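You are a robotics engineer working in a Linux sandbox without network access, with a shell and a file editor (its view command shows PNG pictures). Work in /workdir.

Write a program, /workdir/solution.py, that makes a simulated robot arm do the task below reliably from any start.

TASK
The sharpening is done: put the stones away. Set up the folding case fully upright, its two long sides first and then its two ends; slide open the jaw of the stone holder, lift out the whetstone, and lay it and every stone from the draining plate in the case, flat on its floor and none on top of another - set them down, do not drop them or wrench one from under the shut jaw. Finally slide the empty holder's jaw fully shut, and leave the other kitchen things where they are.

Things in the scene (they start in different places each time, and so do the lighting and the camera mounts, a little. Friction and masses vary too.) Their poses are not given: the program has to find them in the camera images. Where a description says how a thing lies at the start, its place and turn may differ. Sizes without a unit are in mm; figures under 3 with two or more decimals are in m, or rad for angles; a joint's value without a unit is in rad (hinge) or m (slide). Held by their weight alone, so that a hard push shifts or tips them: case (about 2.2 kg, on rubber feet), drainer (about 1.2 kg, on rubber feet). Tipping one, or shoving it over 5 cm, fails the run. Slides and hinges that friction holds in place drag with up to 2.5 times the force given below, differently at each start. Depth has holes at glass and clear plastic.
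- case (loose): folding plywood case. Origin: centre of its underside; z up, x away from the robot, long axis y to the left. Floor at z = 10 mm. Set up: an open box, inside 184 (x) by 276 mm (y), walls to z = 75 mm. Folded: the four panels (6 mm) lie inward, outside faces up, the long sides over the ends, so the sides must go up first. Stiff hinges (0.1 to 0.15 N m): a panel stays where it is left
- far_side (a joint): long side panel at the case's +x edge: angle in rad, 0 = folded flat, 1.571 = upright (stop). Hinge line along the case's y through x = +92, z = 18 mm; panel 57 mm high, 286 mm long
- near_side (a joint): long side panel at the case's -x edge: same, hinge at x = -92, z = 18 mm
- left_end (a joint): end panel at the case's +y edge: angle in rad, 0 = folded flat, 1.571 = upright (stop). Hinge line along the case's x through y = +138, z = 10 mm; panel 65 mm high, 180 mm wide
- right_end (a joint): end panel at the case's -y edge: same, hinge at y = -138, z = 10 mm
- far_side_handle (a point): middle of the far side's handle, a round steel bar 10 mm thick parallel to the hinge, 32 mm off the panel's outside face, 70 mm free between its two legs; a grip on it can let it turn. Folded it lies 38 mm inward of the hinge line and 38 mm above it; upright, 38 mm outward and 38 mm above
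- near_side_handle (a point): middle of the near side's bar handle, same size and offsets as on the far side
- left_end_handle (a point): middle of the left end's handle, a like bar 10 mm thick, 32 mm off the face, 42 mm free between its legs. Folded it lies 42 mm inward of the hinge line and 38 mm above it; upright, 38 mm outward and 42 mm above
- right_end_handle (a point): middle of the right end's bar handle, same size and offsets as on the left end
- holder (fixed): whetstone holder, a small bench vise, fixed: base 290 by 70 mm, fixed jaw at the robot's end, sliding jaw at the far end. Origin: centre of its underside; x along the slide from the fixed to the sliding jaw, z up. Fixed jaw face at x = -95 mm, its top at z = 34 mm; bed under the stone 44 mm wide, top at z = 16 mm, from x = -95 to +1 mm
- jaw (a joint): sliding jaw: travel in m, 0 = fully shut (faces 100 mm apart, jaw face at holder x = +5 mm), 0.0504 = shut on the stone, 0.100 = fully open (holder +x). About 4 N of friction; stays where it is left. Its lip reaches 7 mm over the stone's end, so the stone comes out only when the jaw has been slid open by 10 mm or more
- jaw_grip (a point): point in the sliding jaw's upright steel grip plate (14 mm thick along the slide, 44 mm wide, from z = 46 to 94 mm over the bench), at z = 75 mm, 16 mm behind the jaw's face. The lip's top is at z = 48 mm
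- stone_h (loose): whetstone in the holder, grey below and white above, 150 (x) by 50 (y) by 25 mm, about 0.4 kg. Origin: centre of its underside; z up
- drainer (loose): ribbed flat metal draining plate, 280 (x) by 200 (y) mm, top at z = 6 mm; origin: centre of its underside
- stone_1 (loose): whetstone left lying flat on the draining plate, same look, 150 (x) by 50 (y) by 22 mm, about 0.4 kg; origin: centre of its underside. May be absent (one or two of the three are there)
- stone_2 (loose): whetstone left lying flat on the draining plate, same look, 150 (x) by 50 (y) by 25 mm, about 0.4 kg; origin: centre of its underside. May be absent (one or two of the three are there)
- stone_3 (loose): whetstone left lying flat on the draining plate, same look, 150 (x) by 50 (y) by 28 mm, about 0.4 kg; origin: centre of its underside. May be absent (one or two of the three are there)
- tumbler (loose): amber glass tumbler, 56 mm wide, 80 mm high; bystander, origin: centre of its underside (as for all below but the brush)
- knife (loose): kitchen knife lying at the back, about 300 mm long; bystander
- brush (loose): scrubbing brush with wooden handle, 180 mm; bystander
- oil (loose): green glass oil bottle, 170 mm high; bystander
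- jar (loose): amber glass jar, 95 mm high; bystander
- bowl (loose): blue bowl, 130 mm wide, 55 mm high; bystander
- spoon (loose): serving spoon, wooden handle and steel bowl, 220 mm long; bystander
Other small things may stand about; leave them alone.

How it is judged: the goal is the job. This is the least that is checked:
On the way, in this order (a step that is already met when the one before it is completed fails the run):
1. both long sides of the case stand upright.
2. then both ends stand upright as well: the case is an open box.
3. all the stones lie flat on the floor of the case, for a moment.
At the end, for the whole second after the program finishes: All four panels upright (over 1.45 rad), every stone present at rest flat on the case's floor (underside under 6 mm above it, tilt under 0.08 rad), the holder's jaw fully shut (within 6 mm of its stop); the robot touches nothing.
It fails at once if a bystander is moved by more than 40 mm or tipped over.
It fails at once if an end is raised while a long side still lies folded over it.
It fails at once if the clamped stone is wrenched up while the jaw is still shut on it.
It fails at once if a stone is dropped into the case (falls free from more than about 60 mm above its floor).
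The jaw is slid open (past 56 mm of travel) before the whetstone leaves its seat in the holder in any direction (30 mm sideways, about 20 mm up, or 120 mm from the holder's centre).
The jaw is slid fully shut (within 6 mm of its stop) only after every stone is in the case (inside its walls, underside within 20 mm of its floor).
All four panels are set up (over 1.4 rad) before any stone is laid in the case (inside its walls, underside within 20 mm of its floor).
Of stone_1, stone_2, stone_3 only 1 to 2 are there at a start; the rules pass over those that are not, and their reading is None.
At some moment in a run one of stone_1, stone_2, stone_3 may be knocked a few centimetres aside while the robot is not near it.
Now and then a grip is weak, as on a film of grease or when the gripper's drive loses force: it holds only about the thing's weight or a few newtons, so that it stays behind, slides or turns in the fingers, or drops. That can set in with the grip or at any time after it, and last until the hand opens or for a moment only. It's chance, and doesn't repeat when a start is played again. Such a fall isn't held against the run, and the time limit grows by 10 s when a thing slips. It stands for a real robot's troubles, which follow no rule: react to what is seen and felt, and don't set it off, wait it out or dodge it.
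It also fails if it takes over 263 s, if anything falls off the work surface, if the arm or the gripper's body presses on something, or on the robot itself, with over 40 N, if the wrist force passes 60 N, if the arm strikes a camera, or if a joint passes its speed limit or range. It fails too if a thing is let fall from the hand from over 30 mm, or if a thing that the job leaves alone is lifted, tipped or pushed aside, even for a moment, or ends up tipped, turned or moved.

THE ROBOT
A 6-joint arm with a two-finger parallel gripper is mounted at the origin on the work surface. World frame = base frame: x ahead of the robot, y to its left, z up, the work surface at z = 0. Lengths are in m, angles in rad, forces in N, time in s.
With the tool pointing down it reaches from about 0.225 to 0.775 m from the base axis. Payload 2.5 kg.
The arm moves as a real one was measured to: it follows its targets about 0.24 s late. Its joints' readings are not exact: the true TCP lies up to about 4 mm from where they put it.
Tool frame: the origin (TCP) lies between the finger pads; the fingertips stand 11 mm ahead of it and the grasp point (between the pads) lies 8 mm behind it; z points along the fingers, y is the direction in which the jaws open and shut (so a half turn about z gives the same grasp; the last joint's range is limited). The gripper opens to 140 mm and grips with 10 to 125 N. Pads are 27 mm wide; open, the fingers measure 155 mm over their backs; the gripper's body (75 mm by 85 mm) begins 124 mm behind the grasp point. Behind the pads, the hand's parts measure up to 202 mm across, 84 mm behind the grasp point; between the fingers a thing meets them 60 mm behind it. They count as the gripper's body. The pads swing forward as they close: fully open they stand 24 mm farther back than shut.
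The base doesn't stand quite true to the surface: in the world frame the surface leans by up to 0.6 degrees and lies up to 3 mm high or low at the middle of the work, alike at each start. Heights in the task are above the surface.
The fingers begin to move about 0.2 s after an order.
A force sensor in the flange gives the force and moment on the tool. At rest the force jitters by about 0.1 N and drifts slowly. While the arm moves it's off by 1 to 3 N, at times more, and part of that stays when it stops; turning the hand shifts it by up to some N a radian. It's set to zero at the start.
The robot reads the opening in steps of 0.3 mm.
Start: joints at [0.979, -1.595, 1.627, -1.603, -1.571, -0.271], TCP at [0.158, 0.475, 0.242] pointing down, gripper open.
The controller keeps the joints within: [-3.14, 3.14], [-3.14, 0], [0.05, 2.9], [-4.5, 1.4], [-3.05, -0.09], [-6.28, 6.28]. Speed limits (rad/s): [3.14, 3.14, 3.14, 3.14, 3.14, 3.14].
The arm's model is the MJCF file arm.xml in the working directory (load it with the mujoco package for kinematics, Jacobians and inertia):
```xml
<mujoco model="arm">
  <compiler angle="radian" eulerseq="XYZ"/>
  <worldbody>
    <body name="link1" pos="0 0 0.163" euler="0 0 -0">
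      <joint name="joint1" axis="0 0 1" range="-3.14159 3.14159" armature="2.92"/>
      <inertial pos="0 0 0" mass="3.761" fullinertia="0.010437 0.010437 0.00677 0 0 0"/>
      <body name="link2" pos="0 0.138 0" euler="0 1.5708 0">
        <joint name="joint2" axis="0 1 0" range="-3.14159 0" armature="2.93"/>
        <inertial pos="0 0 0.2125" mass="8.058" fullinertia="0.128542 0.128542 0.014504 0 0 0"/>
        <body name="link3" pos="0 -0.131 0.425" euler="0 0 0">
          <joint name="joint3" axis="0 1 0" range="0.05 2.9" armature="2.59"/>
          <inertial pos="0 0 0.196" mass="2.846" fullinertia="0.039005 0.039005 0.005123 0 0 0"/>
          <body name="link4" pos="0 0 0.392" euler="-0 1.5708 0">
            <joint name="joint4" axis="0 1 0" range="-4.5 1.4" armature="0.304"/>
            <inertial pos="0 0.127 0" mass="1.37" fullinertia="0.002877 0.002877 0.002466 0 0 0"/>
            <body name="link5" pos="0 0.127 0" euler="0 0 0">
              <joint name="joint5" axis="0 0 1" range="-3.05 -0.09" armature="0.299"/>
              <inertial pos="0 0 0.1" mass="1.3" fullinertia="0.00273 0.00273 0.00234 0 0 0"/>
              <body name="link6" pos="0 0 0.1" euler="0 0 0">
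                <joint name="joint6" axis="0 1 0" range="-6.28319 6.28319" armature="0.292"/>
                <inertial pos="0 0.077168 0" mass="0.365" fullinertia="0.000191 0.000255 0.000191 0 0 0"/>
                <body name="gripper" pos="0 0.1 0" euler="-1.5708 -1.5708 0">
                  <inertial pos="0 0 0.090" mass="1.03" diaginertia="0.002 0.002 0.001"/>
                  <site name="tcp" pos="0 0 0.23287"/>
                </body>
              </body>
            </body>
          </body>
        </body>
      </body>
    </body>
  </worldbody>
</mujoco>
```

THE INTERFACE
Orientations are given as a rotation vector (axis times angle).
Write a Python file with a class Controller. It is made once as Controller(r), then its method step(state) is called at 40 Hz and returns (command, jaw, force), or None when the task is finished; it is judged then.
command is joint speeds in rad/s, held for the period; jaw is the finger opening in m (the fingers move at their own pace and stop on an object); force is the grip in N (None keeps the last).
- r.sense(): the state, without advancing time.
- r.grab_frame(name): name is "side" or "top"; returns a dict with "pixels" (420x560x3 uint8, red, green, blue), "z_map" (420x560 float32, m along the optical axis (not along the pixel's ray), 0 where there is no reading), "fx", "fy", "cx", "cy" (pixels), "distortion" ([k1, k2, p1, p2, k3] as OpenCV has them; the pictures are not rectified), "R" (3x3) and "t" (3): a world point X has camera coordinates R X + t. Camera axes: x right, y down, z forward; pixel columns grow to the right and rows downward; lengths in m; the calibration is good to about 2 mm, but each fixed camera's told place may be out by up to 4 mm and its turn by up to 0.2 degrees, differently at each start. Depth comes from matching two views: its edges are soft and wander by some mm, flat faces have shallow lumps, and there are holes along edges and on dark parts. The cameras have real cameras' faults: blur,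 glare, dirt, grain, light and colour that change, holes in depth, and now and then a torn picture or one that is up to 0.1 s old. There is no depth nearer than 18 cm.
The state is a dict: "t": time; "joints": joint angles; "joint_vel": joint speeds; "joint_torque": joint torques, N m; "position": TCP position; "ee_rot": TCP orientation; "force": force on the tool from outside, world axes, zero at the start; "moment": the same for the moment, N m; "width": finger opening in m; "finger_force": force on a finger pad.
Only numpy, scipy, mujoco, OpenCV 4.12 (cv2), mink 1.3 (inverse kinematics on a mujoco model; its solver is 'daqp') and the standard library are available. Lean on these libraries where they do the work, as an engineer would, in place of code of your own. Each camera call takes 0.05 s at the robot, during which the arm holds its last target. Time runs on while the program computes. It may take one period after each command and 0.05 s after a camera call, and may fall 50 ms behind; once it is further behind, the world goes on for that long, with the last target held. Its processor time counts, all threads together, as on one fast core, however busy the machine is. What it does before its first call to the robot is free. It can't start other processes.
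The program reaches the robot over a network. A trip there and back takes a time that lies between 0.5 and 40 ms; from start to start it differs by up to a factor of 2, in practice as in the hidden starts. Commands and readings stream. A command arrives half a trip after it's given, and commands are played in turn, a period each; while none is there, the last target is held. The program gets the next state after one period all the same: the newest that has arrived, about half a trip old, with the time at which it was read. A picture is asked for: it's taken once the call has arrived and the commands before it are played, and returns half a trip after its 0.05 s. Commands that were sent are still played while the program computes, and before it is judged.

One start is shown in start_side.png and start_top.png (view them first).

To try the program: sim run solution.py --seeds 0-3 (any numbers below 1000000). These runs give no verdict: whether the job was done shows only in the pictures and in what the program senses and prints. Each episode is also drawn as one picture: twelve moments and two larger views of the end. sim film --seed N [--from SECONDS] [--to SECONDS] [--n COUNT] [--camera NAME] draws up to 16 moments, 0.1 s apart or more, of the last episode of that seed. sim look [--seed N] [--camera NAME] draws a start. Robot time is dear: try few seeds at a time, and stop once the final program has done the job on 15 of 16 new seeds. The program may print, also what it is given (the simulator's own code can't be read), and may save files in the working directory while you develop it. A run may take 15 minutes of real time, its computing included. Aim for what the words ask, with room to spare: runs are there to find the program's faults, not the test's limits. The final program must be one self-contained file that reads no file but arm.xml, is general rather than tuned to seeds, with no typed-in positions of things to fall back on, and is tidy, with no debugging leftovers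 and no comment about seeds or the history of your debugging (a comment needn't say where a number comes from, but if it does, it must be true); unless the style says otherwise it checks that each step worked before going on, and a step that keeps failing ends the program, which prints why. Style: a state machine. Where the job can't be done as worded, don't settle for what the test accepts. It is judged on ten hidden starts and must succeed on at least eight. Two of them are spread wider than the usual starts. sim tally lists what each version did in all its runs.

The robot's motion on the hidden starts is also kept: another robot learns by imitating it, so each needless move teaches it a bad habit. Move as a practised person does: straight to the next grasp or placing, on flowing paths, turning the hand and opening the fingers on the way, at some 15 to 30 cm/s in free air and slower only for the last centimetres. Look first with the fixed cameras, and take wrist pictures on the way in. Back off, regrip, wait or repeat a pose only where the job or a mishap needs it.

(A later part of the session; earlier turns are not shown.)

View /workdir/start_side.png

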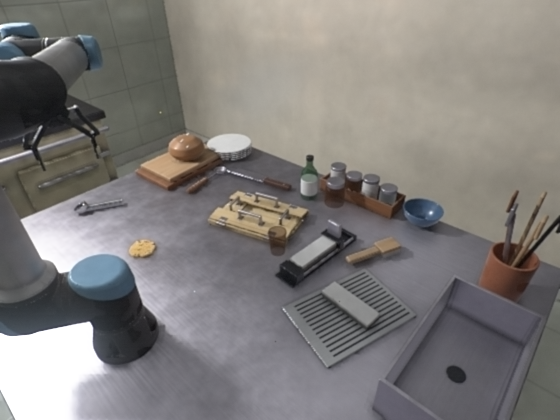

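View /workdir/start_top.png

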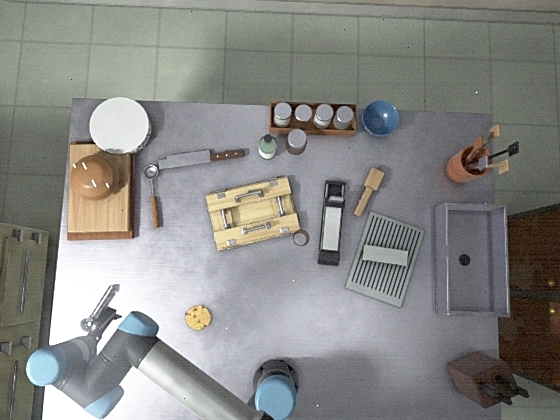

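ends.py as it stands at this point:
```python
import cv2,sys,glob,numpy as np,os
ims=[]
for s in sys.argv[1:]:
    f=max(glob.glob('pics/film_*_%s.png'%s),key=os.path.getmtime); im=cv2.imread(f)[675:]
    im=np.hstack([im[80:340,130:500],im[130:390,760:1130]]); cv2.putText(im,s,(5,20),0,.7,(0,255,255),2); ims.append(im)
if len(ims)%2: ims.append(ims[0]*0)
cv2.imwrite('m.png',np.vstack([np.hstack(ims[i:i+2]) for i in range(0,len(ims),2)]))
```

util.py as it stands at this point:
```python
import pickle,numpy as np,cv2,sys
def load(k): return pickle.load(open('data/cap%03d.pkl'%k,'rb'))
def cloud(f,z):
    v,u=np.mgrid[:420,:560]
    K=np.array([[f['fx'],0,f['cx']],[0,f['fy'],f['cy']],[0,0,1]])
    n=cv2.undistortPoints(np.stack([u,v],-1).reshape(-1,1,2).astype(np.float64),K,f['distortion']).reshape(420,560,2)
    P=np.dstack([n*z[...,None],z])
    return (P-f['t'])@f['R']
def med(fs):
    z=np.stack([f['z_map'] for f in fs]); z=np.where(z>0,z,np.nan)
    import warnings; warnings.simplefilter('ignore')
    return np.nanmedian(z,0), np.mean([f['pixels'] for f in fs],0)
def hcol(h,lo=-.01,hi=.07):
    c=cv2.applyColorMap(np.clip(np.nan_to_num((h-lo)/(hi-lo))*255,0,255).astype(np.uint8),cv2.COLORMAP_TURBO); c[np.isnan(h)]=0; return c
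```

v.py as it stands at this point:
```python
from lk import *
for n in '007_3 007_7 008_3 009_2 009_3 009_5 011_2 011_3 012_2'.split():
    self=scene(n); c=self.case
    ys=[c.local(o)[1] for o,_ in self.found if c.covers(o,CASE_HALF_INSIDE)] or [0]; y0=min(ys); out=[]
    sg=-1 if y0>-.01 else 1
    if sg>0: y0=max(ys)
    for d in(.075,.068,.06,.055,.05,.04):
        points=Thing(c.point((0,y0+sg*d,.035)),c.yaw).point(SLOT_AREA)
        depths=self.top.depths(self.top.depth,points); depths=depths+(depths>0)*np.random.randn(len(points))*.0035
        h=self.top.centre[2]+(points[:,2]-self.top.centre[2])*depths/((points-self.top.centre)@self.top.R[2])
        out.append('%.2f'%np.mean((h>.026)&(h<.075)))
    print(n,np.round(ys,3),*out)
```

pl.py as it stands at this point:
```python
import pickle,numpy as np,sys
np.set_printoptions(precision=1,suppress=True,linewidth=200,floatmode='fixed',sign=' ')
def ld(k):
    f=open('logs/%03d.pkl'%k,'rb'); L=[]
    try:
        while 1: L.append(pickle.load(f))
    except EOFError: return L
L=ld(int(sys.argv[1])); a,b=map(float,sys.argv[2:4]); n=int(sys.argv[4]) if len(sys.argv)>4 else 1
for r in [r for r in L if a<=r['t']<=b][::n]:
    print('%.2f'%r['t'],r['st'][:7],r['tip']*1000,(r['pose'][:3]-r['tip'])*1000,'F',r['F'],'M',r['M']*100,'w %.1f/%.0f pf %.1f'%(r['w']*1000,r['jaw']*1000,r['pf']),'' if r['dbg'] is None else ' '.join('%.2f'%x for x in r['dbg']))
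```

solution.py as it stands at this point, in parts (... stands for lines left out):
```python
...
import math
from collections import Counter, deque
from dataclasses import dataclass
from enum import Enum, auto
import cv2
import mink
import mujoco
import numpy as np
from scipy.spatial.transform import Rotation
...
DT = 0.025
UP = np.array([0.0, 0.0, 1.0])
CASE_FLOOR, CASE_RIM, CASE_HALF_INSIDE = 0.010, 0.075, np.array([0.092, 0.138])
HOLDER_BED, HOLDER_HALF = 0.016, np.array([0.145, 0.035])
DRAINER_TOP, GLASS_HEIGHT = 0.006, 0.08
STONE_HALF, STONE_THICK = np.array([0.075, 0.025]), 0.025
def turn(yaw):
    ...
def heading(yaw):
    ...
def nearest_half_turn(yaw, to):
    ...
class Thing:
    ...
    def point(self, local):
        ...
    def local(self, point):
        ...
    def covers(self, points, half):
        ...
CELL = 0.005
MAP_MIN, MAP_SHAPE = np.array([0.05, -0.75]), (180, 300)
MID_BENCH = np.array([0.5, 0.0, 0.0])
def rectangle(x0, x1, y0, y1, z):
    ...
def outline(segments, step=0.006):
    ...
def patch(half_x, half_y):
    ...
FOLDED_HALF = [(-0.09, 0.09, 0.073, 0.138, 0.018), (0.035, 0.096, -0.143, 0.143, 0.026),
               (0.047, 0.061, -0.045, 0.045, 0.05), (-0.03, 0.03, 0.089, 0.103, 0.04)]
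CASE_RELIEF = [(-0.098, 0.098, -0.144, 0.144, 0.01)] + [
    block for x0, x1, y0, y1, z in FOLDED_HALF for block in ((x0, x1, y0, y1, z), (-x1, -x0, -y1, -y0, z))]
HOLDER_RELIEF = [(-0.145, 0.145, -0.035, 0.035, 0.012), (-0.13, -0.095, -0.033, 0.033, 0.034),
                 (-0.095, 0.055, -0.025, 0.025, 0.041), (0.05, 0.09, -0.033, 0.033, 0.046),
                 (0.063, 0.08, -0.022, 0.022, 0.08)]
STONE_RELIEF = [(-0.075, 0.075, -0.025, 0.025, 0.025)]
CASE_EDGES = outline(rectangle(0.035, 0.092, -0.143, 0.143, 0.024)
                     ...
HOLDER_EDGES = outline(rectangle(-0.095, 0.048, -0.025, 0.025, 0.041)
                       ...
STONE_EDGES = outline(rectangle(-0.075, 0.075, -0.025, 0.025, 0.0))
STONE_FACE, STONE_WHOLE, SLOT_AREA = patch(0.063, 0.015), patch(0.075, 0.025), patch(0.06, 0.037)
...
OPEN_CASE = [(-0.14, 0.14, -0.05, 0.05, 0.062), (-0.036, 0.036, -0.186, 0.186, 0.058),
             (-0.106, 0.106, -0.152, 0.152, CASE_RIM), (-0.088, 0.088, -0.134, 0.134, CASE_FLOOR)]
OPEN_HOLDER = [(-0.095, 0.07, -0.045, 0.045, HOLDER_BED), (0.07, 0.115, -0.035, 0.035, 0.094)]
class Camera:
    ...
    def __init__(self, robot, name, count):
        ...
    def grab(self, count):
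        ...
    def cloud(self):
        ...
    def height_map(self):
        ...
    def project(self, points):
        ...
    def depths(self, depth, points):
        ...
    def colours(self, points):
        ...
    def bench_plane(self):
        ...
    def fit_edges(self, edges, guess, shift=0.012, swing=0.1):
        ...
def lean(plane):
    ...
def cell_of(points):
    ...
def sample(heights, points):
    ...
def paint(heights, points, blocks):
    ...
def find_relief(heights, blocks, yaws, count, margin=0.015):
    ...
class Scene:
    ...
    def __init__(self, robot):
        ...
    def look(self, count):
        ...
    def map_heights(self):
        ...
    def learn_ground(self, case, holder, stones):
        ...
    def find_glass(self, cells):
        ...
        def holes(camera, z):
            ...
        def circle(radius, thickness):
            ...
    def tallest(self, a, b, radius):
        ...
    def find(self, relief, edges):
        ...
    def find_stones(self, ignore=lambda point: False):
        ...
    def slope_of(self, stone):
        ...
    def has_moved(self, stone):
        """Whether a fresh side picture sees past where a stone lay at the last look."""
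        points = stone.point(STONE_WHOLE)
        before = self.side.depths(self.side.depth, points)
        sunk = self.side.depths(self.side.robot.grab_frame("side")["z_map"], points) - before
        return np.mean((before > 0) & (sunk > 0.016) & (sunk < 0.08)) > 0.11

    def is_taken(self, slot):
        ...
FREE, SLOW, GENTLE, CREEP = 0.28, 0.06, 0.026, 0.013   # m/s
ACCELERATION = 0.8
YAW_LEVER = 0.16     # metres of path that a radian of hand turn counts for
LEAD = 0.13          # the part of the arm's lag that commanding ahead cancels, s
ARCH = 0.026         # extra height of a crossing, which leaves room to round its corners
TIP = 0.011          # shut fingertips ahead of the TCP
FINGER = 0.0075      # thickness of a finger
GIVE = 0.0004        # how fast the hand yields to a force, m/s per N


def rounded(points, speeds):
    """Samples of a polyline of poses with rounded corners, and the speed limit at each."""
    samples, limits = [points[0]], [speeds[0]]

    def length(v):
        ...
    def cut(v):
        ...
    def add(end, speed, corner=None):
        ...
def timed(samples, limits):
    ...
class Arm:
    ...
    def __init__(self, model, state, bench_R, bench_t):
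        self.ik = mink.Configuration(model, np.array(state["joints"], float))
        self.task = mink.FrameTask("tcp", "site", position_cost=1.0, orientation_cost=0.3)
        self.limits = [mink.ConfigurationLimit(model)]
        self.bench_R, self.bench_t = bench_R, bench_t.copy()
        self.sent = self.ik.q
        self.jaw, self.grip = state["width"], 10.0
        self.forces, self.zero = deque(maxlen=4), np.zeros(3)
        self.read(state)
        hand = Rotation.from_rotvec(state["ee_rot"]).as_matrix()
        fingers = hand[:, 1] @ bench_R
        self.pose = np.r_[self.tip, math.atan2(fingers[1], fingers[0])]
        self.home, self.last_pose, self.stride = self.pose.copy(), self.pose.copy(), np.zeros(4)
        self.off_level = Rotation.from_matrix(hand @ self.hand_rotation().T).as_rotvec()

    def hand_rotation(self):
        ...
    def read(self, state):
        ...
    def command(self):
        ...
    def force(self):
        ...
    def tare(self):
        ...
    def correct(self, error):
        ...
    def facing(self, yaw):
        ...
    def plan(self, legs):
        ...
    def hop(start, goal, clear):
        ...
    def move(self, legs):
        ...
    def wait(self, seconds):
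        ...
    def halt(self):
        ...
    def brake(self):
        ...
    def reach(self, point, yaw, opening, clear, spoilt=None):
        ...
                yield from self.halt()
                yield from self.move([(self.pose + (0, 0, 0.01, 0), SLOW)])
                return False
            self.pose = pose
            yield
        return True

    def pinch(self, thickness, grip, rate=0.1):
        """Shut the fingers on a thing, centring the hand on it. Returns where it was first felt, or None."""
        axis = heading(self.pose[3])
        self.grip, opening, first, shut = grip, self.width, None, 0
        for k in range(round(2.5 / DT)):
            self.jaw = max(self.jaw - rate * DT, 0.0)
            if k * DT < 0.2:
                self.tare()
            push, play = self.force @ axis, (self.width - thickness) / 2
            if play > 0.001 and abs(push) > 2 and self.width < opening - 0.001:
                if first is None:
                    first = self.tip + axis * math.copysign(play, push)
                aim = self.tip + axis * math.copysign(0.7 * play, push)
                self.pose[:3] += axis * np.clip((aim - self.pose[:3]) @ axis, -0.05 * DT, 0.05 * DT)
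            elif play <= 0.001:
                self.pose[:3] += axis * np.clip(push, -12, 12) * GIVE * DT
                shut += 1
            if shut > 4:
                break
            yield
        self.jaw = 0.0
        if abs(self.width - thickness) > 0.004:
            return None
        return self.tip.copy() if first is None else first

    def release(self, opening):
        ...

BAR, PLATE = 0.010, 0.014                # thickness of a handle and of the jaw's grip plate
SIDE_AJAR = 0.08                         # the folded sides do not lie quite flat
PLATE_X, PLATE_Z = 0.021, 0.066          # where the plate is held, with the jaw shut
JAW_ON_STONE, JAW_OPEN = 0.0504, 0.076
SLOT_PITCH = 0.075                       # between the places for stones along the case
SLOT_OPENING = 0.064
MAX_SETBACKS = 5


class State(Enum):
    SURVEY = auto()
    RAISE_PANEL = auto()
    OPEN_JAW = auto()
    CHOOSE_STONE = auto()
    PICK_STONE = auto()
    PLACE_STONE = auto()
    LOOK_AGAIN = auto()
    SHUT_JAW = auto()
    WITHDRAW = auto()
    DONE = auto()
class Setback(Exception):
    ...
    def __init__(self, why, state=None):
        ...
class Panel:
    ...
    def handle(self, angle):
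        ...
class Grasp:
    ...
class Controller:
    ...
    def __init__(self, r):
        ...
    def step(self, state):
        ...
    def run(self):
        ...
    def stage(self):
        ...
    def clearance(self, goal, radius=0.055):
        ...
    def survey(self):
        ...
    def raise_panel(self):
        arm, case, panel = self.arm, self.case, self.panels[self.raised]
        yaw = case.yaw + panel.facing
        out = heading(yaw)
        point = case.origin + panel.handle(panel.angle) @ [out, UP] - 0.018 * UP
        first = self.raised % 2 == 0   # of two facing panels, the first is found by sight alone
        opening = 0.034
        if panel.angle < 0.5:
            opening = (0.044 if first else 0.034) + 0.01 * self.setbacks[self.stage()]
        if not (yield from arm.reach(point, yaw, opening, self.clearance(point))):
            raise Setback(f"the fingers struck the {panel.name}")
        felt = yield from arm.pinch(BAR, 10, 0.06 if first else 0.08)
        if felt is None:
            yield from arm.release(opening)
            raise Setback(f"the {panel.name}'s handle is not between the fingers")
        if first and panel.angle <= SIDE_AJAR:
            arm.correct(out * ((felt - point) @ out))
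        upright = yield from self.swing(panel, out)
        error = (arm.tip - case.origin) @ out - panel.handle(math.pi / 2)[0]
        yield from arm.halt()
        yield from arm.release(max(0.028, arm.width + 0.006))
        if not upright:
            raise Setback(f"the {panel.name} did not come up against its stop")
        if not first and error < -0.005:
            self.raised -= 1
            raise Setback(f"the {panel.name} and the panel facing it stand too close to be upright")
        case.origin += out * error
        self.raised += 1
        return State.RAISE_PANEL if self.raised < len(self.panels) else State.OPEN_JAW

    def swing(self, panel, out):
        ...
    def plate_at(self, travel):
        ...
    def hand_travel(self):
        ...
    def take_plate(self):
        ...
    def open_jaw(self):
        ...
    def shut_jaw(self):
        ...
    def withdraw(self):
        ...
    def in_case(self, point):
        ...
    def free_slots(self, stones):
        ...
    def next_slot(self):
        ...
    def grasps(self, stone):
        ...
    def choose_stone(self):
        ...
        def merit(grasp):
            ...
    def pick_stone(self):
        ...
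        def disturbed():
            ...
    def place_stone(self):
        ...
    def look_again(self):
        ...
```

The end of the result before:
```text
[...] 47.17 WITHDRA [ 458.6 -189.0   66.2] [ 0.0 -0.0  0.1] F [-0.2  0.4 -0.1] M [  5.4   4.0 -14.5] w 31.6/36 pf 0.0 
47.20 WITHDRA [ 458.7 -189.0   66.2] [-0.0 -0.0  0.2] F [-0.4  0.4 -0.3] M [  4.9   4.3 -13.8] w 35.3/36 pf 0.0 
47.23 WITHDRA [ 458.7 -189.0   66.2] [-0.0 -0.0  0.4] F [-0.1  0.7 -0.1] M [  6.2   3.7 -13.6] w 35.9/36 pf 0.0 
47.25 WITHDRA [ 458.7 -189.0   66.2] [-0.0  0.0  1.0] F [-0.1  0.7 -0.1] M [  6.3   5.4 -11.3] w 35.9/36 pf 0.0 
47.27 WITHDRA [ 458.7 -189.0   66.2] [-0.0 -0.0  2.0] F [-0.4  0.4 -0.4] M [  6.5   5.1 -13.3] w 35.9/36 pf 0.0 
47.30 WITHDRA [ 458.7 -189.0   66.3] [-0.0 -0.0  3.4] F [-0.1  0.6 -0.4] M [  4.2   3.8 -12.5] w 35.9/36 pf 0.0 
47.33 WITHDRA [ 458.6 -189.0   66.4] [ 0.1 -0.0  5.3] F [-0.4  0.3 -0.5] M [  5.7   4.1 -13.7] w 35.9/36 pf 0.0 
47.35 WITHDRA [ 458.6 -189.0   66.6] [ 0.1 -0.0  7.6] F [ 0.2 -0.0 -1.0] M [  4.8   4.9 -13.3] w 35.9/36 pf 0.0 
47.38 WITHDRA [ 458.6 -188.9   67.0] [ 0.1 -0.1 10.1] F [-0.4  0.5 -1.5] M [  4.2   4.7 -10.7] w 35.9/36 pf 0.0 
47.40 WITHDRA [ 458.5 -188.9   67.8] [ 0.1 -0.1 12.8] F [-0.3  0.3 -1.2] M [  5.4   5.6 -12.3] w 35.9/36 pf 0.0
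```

```bash
cd /workdir; python - <<'E'
s=open('solution.py').read()
s=s.replace("def pinch(self, thickness, grip, rate=0.1):","def pinch(self, thickness, grip, rate=0.08):")
s=s.replace('''"""Shut the fingers on a thing, centring the hand on it. Returns where it was first felt, or None."""''','''"""Shut the fingers lightly on a thing, centre the hand on it, then grip.

        Returns where the thing was first felt, or None if it is not held.
        """''')
s=s.replace("self.grip, opening, first, shut = grip, self.width, None, 0","self.grip, opening, first, shut = LIGHT_GRIP, self.width, None, 0")
s=s.replace("-0.05 * DT, 0.05 * DT)","-0.08 * DT, 0.08 * DT)")
s=s.replace("                shut += 1\n","                self.grip, shut = grip, shut + 1\n")
s=s.replace('state["width"], 10.0','state["width"], LIGHT_GRIP').replace("arm.pinch(BAR, 10,","arm.pinch(BAR, LIGHT_GRIP,")
s=s.replace("GIVE = 0.0004 ","LIGHT_GRIP = 10.0    # N\nGIVE = 0.0004 ")
open('solution.py','w').write(s)
E
sim run solution.py --seeds 2007 | grep -v -e drawn -e printed | sed 's/peaks.*{/{/'; sim run solution.py --seeds 3000-3007 | grep -v -e drawn -e printed | sed 's/peaks.*{/{/'; python ends.py $(seq 3000 3007)
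```

View /workdir/m.png

```text
seed 2007: ran (49.13 s, 1.06 s of it while the program computed)
  {'wrist_N': 31.92, 'joint_speed': 0.48}
    Done: the case is up, 2 stones lie in it and the jaw is shut.
1 run
seed 3000: ran (57.74 s, 1.19 s of it while the program computed)
  {'wrist_N': 25.55, 'joint_speed': 0.48}
    Done: the case is up, 3 stones lie in it and the jaw is shut.
seed 3001: ran (60.75 s, 1.13 s of it while the program computed)
  {'wrist_N': 25.07, 'joint_speed': 0.49}
    PLACE_STONE: the stone stayed behind
    Done: the case is up, 3 stones lie in it and the jaw is shut.
seed 3002: ran (51.43 s, 1.14 s of it while the program computed)
  {'wrist_N': 20.69, 'joint_speed': 0.53}
    PICK_STONE: a stone is not where it was
    Done: the case is up, 2 stones lie in it and the jaw is shut.
seed 3003: ran (59.3 s, 1.18 s of it while the program computed)
  {'wrist_N': 24.57, 'joint_speed': 0.49}
    Done: the case is up, 3 stones lie in it and the jaw is shut.
seed 3004: ran (56.17 s, 1.18 s of it while the program computed)
  {'wrist_N': 23.97, 'joint_speed': 0.57}
    Done: the case is up, 3 stones lie in it and the jaw is shut.
seed 3005: ran (59.69 s, 1.32 s of it while the program computed)
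  {'wrist_N': 21.86, 'joint_speed': 0.5}
    CHOOSE_STONE: a stone is out of sight or not lying flat
    Done: the case is up, 3 stones lie in it and the jaw is shut.
seed 3006: ran (57.86 s, 1.12 s of it while the program computed)
  {'wrist_N': 26.56, 'joint_speed': 0.49}
    Done: the case is up, 3 stones lie in it and the jaw is shut.
seed 3007: ran (65.2 s, 1.85 s of it while the program computed)
  {'wrist_N': 33.96, 'joint_speed': 0.54}
    PICK_STONE: a stone is not where it was
    PICK_STONE: a stone is not where it was
    PICK_STONE: a stone is not where it was
    PICK_STONE: a stone is not where it was
    PICK_STONE: a stone is not where it was
    PICK_STONE: a stone is not where it was
    Giving up, PICK_STONE keeps failing: a stone is not where it was
8 run
```

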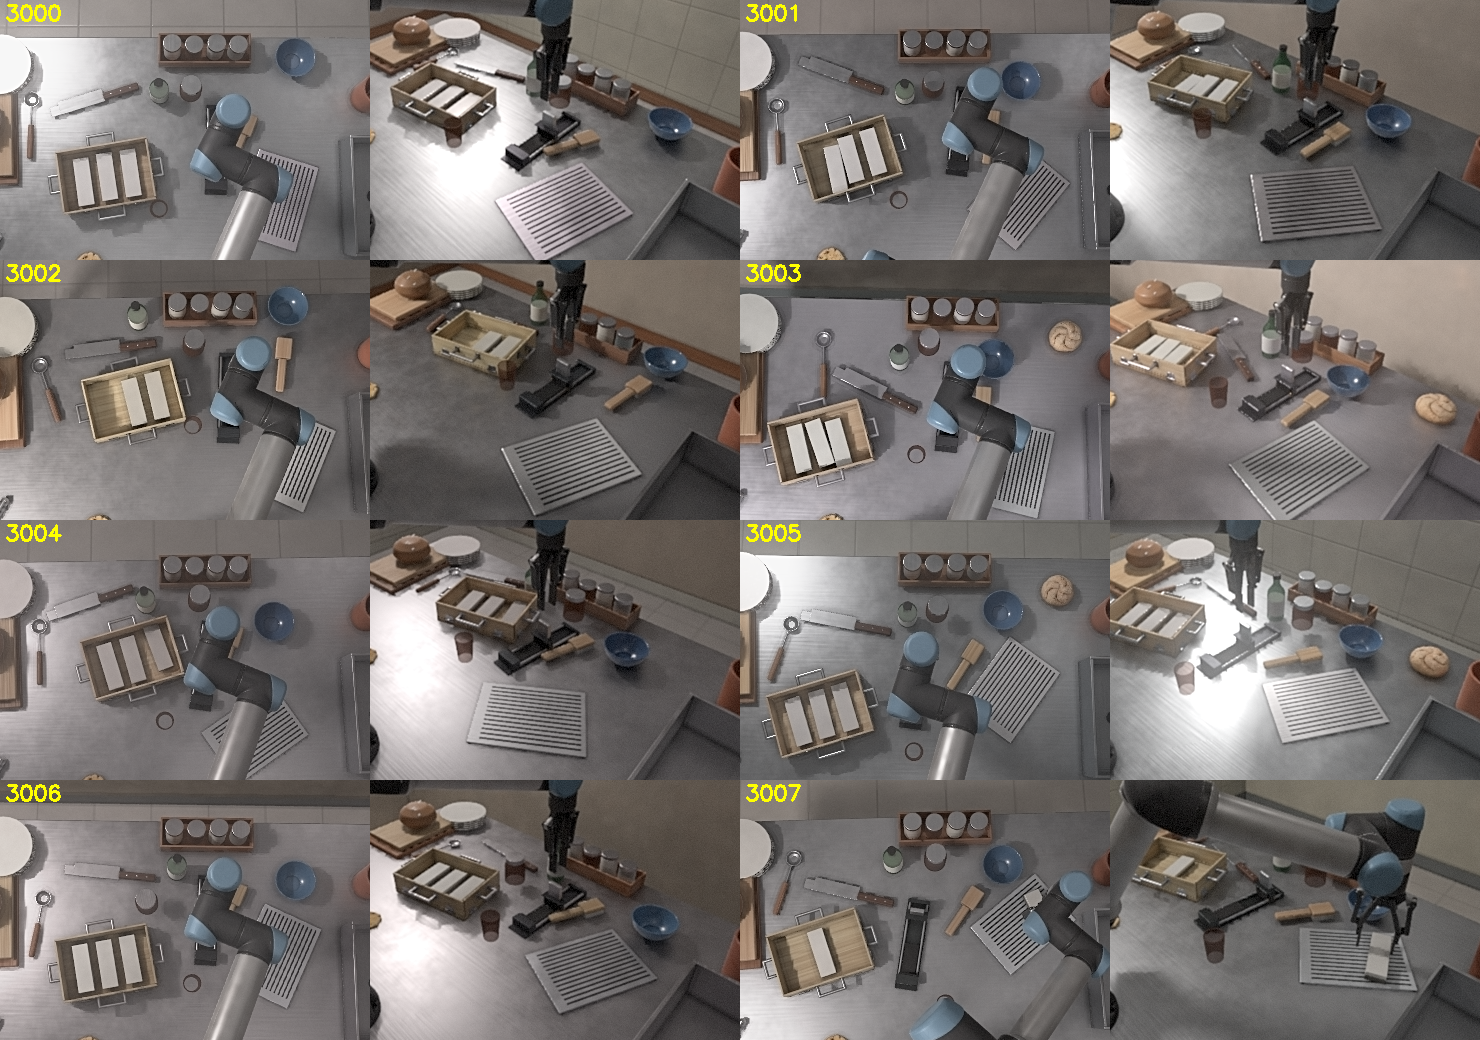

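```bash
cd /workdir; python - <<'E'
s=open('solution.py').read()
s=s.replace('''        sunk = self.side.depths(self.side.robot.grab_frame("side")["z_map"], points) - before
''','''        fr=self.side.robot.grab_frame("side")
        sunk = self.side.depths(fr["z_map"], points) - before
        self.m=getattr(self,'m',0)+1; print('moved?',np.mean((before > 0) & (sunk > 0.016) & (sunk < 0.08)))
        pickle.dump((fr,self.side.depth,self.side.image,self.side.project(points),sunk),open('looks/m%03d_%d.pk'%(_ME[0].k,self.m),'wb'))
''').replace("MAX_SETBACKS = 5","MAX_SETBACKS = 1")
open('dev.py','w').write(s+open('logtail.py').read())
E
for s in 3007 3005 3002; do sim run dev.py --seeds $s | grep -v -e drawn -e '\] '; done
cat > v.py <<'E'
import pickle,glob,cv2,numpy as np
from util import hcol
rows=[]
for f in sorted(glob.glob('looks/m*.pk')):
    fr,d0,im0,px,s=pickle.load(open(f,'rb')); c=px.mean(0).astype(int); sl=np.s_[c[1]-45:c[1]+35,c[0]-50:c[0]+50]; m=np.median(d0[sl])
    df=hcol(np.where((fr['z_map']>0)&(d0>0),fr['z_map']-d0,np.nan),-.04,.04)
    row=[cv2.resize(a[sl],None,fx=3,fy=3,interpolation=0) for a in(im0[...,::-1].astype(np.uint8),fr['pixels'][...,::-1],hcol(d0,m-.1,m+.1),hcol(fr['z_map'],m-.1,m+.1),df)]
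    for p in px[::3]: cv2.circle(row[1],tuple(((p-c+(50,45))*3+1).astype(int).tolist()),0,(0,0,255))
    rows.append(np.hstack(row)); print(f)
cv2.imwrite('m.png',np.vstack(rows))
E
python v.py
```

View /workdir/m.png

```text
seed 3007: ran (48.23 s, 1.0 s of it while the program computed)
  peaks (forces smoothed over 0.04 s; joint_speed as a share of its limit): {'wrist_N': 21.57, 'joint_speed': 0.54}
  printed:
    log 26
    moved? 0.017595307917888565
    Done: the case is up, 2 stones lie in it and the jaw is shut.
1 run
seed 3005: ran (57.95 s, 1.14 s of it while the program computed)
  peaks (forces smoothed over 0.04 s; joint_speed as a share of its limit): {'wrist_N': 22.53, 'joint_speed': 0.5}
  printed:
    log 27
    moved? 0.0
    moved? 0.0
    Done: the case is up, 3 stones lie in it and the jaw is shut.
1 run
seed 3002: ran (51.59 s, 1.23 s of it while the program computed)
  peaks (forces smoothed over 0.04 s; joint_speed as a share of its limit): {'wrist_N': 20.58, 'joint_speed': 0.53}
  printed:
    log 28
    moved? 0.4897360703812317
    PICK_STONE: a stone is not where it was
    moved? 0.0
    Done: the case is up, 2 stones lie in it and the jaw is shut.
1 run
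looks/m026_1.pk
looks/m027_1.pk
looks/m027_2.pk
looks/m028_1.pk
looks/m028_2.pk
```

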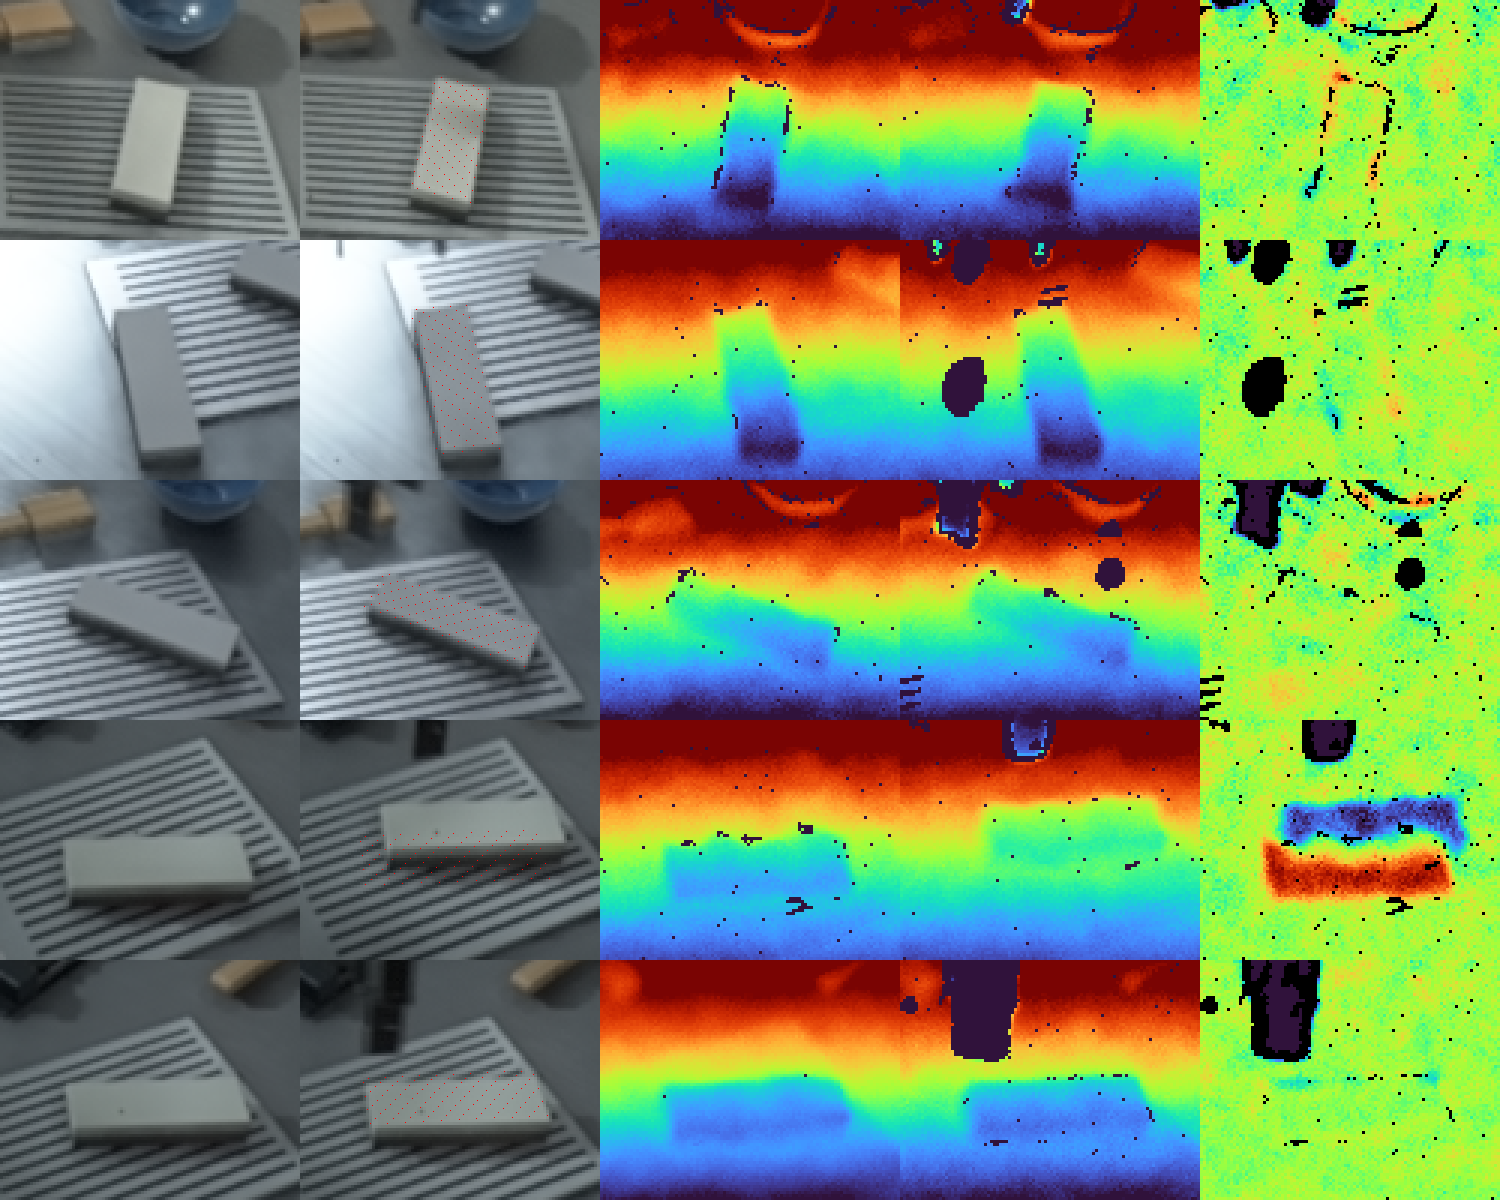

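```bash
cd /workdir; ls -tr pics | grep -e 3007 -e 3005; cp pics/$(ls -tr pics | grep 3007 | head -1) f.png; python pl.py 26 34.2 36.9 2 | cut -c1-150
```

View /workdir/f.png

```text
film_141_3005.png
film_141_3007.png
film_142_3007.png
film_143_3005.png
34.22 PICK_ST [ 553.3 -134.9  130.0] [  5.0 -38.5   0.0] F [ 0.7  0.8 -0.1] M [-6.2  4.9 -2.2] w 76.1/76 pf 0.0 
34.27 PICK_ST [ 555.0 -148.8  130.0] [  5.0 -38.4  -0.0] F [-0.0 -0.3  0.5] M [-6.1  6.2 -1.9] w 76.1/76 pf 0.0 
34.32 PICK_ST [ 556.8 -162.7  130.0] [  5.0 -38.5   0.0] F [ 0.5 -1.2  0.7] M [-5.7  5.9 -1.0] w 76.1/76 pf 0.0 
34.37 PICK_ST [ 558.6 -176.5  130.0] [  5.0 -38.5   0.0] F [-1.2  0.6  0.4] M [-5.1  4.9 -1.5] w 76.1/76 pf 0.0 
34.42 PICK_ST [ 560.3 -190.4  130.0] [  5.0 -38.5   0.0] F [ 1.2 -0.6 -0.8] M [-7.1  5.0 -0.9] w 76.1/76 pf 0.0 
34.47 PICK_ST [ 562.1 -204.3  129.9] [  5.0 -38.5   0.1] F [-0.5 -0.1  1.0] M [-6.9  7.2 -2.0] w 76.1/76 pf 0.0 
34.52 PICK_ST [ 563.9 -218.2  130.0] [  5.0 -38.4   0.0] F [ 0.1 -0.5 -2.1] M [-6.2  5.3 -2.3] w 76.1/76 pf 0.0 
34.57 PICK_ST [ 565.6 -232.1  130.0] [  5.0 -38.5   0.0] F [ 0.5  0.6  0.0] M [-6.4  6.4 -2.0] w 76.1/76 pf 0.0 
34.62 PICK_ST [ 567.4 -246.0  130.0] [  5.0 -38.4  -0.1] F [-1.3 -0.6 -0.6] M [-8.2  5.3 -1.4] w 76.1/76 pf 0.0 
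34.67 PICK_ST [ 569.2 -259.8  130.0] [  5.0 -38.5  -0.6] F [-0.1 -0.3 -0.2] M [-5.8  5.4 -2.1] w 76.1/76 pf 0.0 
34.72 PICK_ST [ 571.0 -273.7  129.9] [  5.0 -38.4  -1.9] F [ 0.9 -0.4 -0.4] M [-7.7  6.9 -2.3] w 76.1/76 pf 0.0 
34.84 PICK_ST [ 575.2 -307.4  128.6] [  2.5 -18.2  -3.1] F [-0.2 -0.0  0.6] M [-28.1   1.7  -1.4] w 76.1/76 pf 0.0 
34.89 PICK_ST [ 576.2 -317.9  127.6] [  3.0 -20.0  -6.0] F [-0.1  0.1  0.8] M [-11.7   7.4  -3.6] w 76.1/76 pf 0.0 
34.94 PICK_ST [ 577.4 -327.6  126.2] [  3.1 -20.1 -10.0] F [ 0.5  0.1 -0.4] M [-3.2  5.9 -2.6] w 76.1/76 pf 0.0 
34.99 PICK_ST [ 578.7 -337.3  123.8] [  2.7 -17.1 -14.2] F [ 0.5  0.5 -0.6] M [-11.1   6.0  -3.1] w 76.1/76 pf 0.0 
35.04 PICK_ST [ 579.9 -346.3  119.9] [  1.9 -11.7 -18.0] F [ 0.3 -1.4  0.7] M [-20.4   3.9  -3.1] w 76.1/76 pf 0.0 
35.09 PICK_ST [ 580.8 -353.6  114.5] [  1.1  -5.6 -21.7] F [-0.0 -0.3  0.8] M [-23.9   4.4  -2.7] w 76.1/76 pf 0.0 
35.14 PICK_ST [ 581.5 -358.6  107.8] [  0.5  -0.8 -26.0] F [ 0.9 -0.1  0.5] M [-27.0   5.1  -2.5] w 76.1/76 pf 0.0 
35.19 PICK_ST [ 581.9 -361.2   99.9] [  0.1   1.8 -30.2] F [-0.3 -0.5  0.1] M [-21.9   5.4  -3.0] w 76.1/76 pf 0.0 
35.24 PICK_ST [ 582.1 -361.9   90.5] [ -0.1   2.5 -32.1] F [-0.9  0.1 -0.4] M [-12.9   5.3  -2.0] w 76.1/76 pf 0.0 
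35.29 PICK_ST [ 582.3 -361.6   79.5] [ -0.3   2.2 -30.4] F [-0.0  1.3 -0.6] M [-7.0  2.8 -3.2] w 76.1/76 pf 0.0 
35.34 PICK_ST [ 582.2 -361.1   67.8] [ -0.2   1.7 -26.0] F [ 0.8 -0.0 -0.9] M [-6.2  7.2 -2.7] w 76.1/76 pf 0.0 
35.39 PICK_ST [ 582.0 -360.4   56.8] [  0.0   1.0 -20.3] F [ 0.3  0.4 -0.5] M [-6.7  4.3 -0.6] w 76.1/76 pf 0.0 
35.44 PICK_ST [ 581.9 -360.0   47.7] [  0.1   0.6 -14.9] F [-0.1  1.2 -1.3] M [-4.3  5.9 -2.4] w 76.1/76 pf 0.0 
35.49 PICK_ST [ 581.7 -359.7   40.4] [  0.3   0.3 -10.7] F [-0.0  0.1 -0.3] M [-4.5  5.9 -0.8] w 76.1/76 pf 0.0 
35.54 PICK_ST [ 581.7 -359.5   35.1] [ 0.3  0.1 -8.4] F [-0.3  0.4 -0.8] M [-4.5  4.4 -2.1] w 76.1/76 pf 0.0 
35.59 PICK_ST [ 581.8 -359.4   31.3] [ 0.2  0.0 -7.6] F [-0.2  1.2 -0.6] M [-7.0  7.0 -2.5] w 76.1/76 pf 0.0 
35.64 PICK_ST [ 581.9 -359.4   28.3] [ 0.1  0.0 -7.5] F [-0.1  1.4 -0.6] M [-7.2  6.2 -2.7] w 76.1/76 pf 0.0 
35.69 PICK_ST [ 581.9 -359.5   25.4] [ 0.1  0.1 -7.7] F [ 0.3  1.0 -0.3] M [-6.0  6.0 -2.1] w 76.1/76 pf 0.0 
35.74 PICK_ST [ 582.0 -359.4   22.6] [ 0.0  0.0 -7.6] F [ 1.0 -1.6  1.0] M [-65.2 -25.2  -1.7] w 76.1/76 pf 1.0 
35.79 PICK_ST [ 582.1 -359.6   19.9] [-0.1  0.2 -6.5] F [ 0.6 -1.4  1.1] M [-39.0  -8.1  -0.7] w 76.1/76 pf 0.5 
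35.84 PICK_ST [ 582.1 -359.6   17.0] [-0.1  0.2 -4.2] F [-0.4 -1.0  1.2] M [-46.8 -12.7  -0.8] w 76.1/76 pf 0.6 
35.89 PICK_ST [ 582.1 -359.6   14.7] [-0.1  0.2 -1.9] F [ 0.3  0.1 -0.9] M [-63.8 -20.5   0.1] w 76.1/74 pf 0.9 
35.94 PICK_ST [ 582.1 -359.7   13.3] [-0.1  0.3 -0.5] F [ 0.2 -0.3  0.2] M [-65.7 -19.4  -0.2] w 76.1/70 pf 0.9 
35.99 PICK_ST [ 582.1 -359.7   12.7] [-0.1  0.3  0.1] F [-0.2  0.1  0.3] M [-59.6 -15.6  -1.8] w 76.1/66 pf 0.8 
36.04 PICK_ST [ 582.1 -359.7   12.7] [-0.1  0.3  0.1] F [-0.1 -0.1  0.2] M [-55.7  -8.9  -1.0] w 76.1/62 pf 0.7 
36.09 PICK_ST [ 582.1 -359.7   12.6] [-0.1  0.3  0.2] F [ 0.0  0.0 -0.6] M [-51.4  -7.7  -2.1] w 76.1/58 pf 0.7 
36.14 PICK_ST [ 582.1 -359.8   12.8] [ 0.6 -1.5 -0.0] F [ 1.0 -2.1  1.6] M [-162.1  -45.9    0.6] w 73.2/54 pf 2.3 
36.19 PICK_ST [ 582.2 -359.8   12.9] [ 1.4 -3.3 -0.1] F [ 0.8 -2.3  1.4] M [-154.4  -41.6   -0.8] w 69.5/50 pf 2.1 
36.24 PICK_ST [ 582.3 -360.1   12.9] [ 1.3 -3.0 -0.1] F [ 0.4  1.9 -0.2] M [-57.5 -23.6  -1.4] w 65.3/46 pf 1.3 
36.29 PICK_ST [ 582.9 -361.4   13.0] [ 1.4 -3.5 -0.2] F [ 0.2  0.5  0.3] M [-74.0 -24.7  -1.9] w 61.3/42 pf 1.3 
36.34 PICK_ST [ 583.4 -362.8   13.0] [ 1.0 -2.3 -0.2] F [ 0.0 -4.0  1.4] M [-180.8  -44.7   -0.1] w 57.3/38 pf 2.2 
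36.39 PICK_ST [ 584.1 -364.2   13.0] [ 0.4 -1.1 -0.2] F [-0.2 -3.2  0.9] M [-150.5  -43.0   -0.2] w 53.3/34 pf 1.9 
36.44 PICK_ST [ 584.4 -365.3   13.0] [ 0.1 -0.1 -0.3] F [-0.8 -2.2 11.6] M [-43.2  45.9   4.4] w 49.6/30 pf 8.5 
36.49 PICK_ST [ 584.5 -365.4   13.1] [-0.0  0.1 -0.3] F [-3.1  3.0  4.1] M [46.8 75.9 -3.0] w 49.0/26 pf 18.5 
36.54 PLACE_S [ 584.6 -365.5   13.1] [-0.1  0.2 -0.3] F [-0.7  0.6  0.0] M [58.9 84.7 -2.9] w 49.0/0 pf 18.5 
36.59 PLACE_S [ 584.6 -365.5   13.2] [-0.1  0.2  0.5] F [ 0.2 -0.2 -0.2] M [46.2 76.4 -4.7] w 49.0/0 pf 18.5 
36.64 PLACE_S [ 584.5 -365.5   13.2] [-0.1  0.3  2.6] F [ 0.4 -0.8 -1.4] M [17.6 47.3 -4.4] w 49.0/0 pf 18.3 
36.69 PLACE_S [ 584.5 -365.4   13.3] [-0.1  0.1  5.4] F [ 1.7 -1.5 -5.2] M [-37.1 -20.3  -1.9] w 49.0/0 pf 18.2 
36.74 PLACE_S [ 584.2 -365.1   13.9] [ 0.3 -0.2  8.2] F [-0.6  0.3 -2.8] M [-1.6  9.1 -2.2] w 49.0/0 pf 18.4 
36.79 PLACE_S [ 584.0 -364.9   15.7] [ 0.4 -0.4 11.2] F [ 0.0 -0.0  0.4] M [-4.2  5.5 -3.5] w 49.0/0 pf 18.4 
36.84 PLACE_S [ 584.0 -364.9   18.5] [ 0.4 -0.4 15.0] F [-0.2  0.3 -0.1] M [-6.5  2.7 -1.0] w 49.0/0 pf 18.4 
36.89 PLACE_S [ 584.0 -364.9   22.2] [ 0.5 -0.4 20.0] F [ 0.6 -0.6 -0.6] M [-6.2  3.0 -2.4] w 49.0/0 pf 18.4
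```

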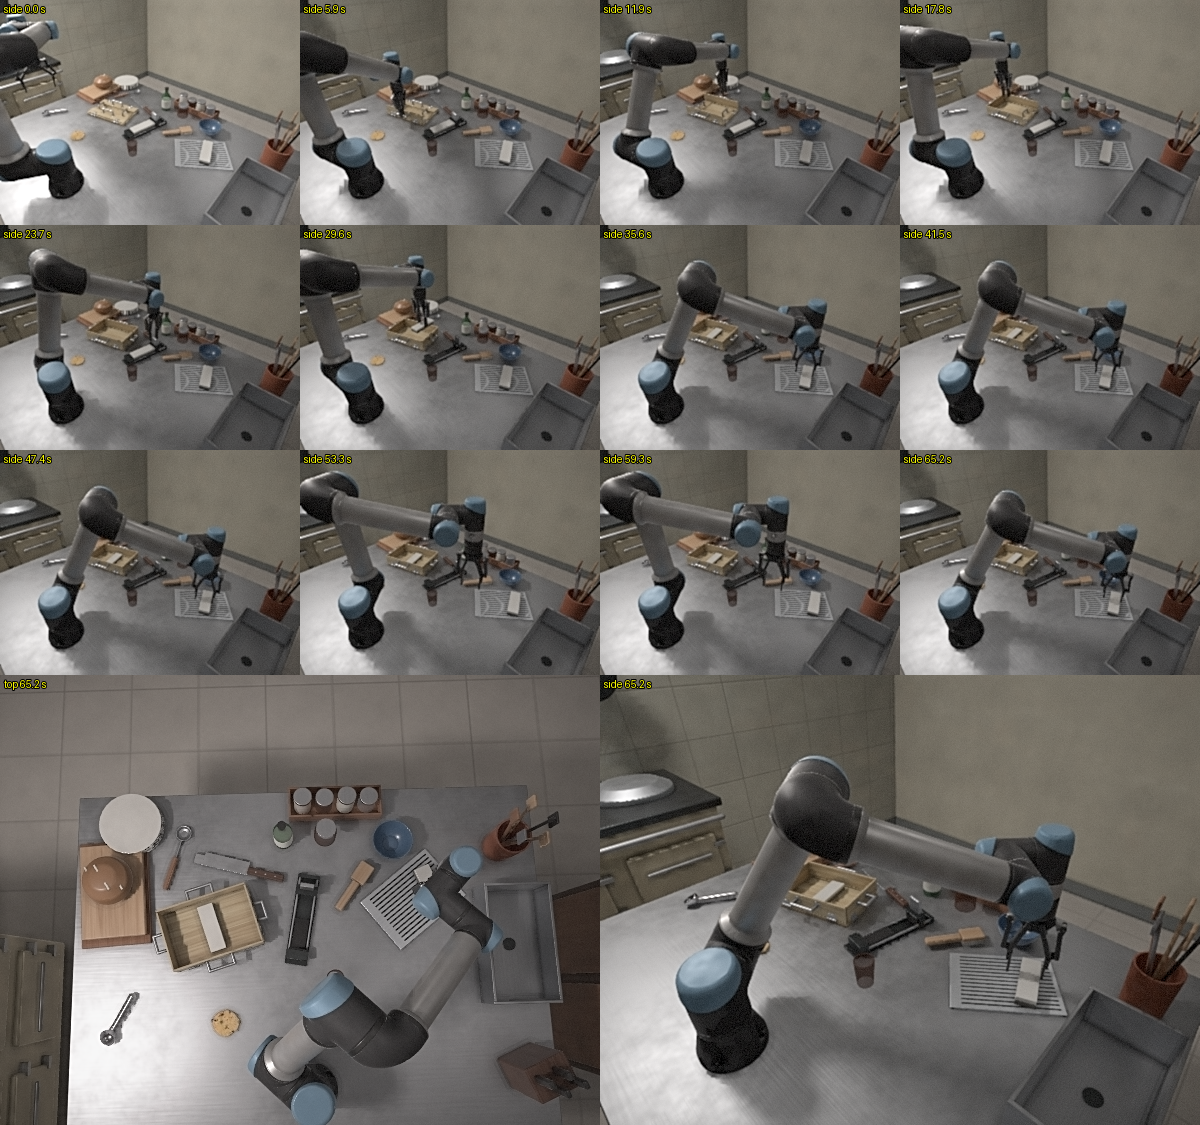

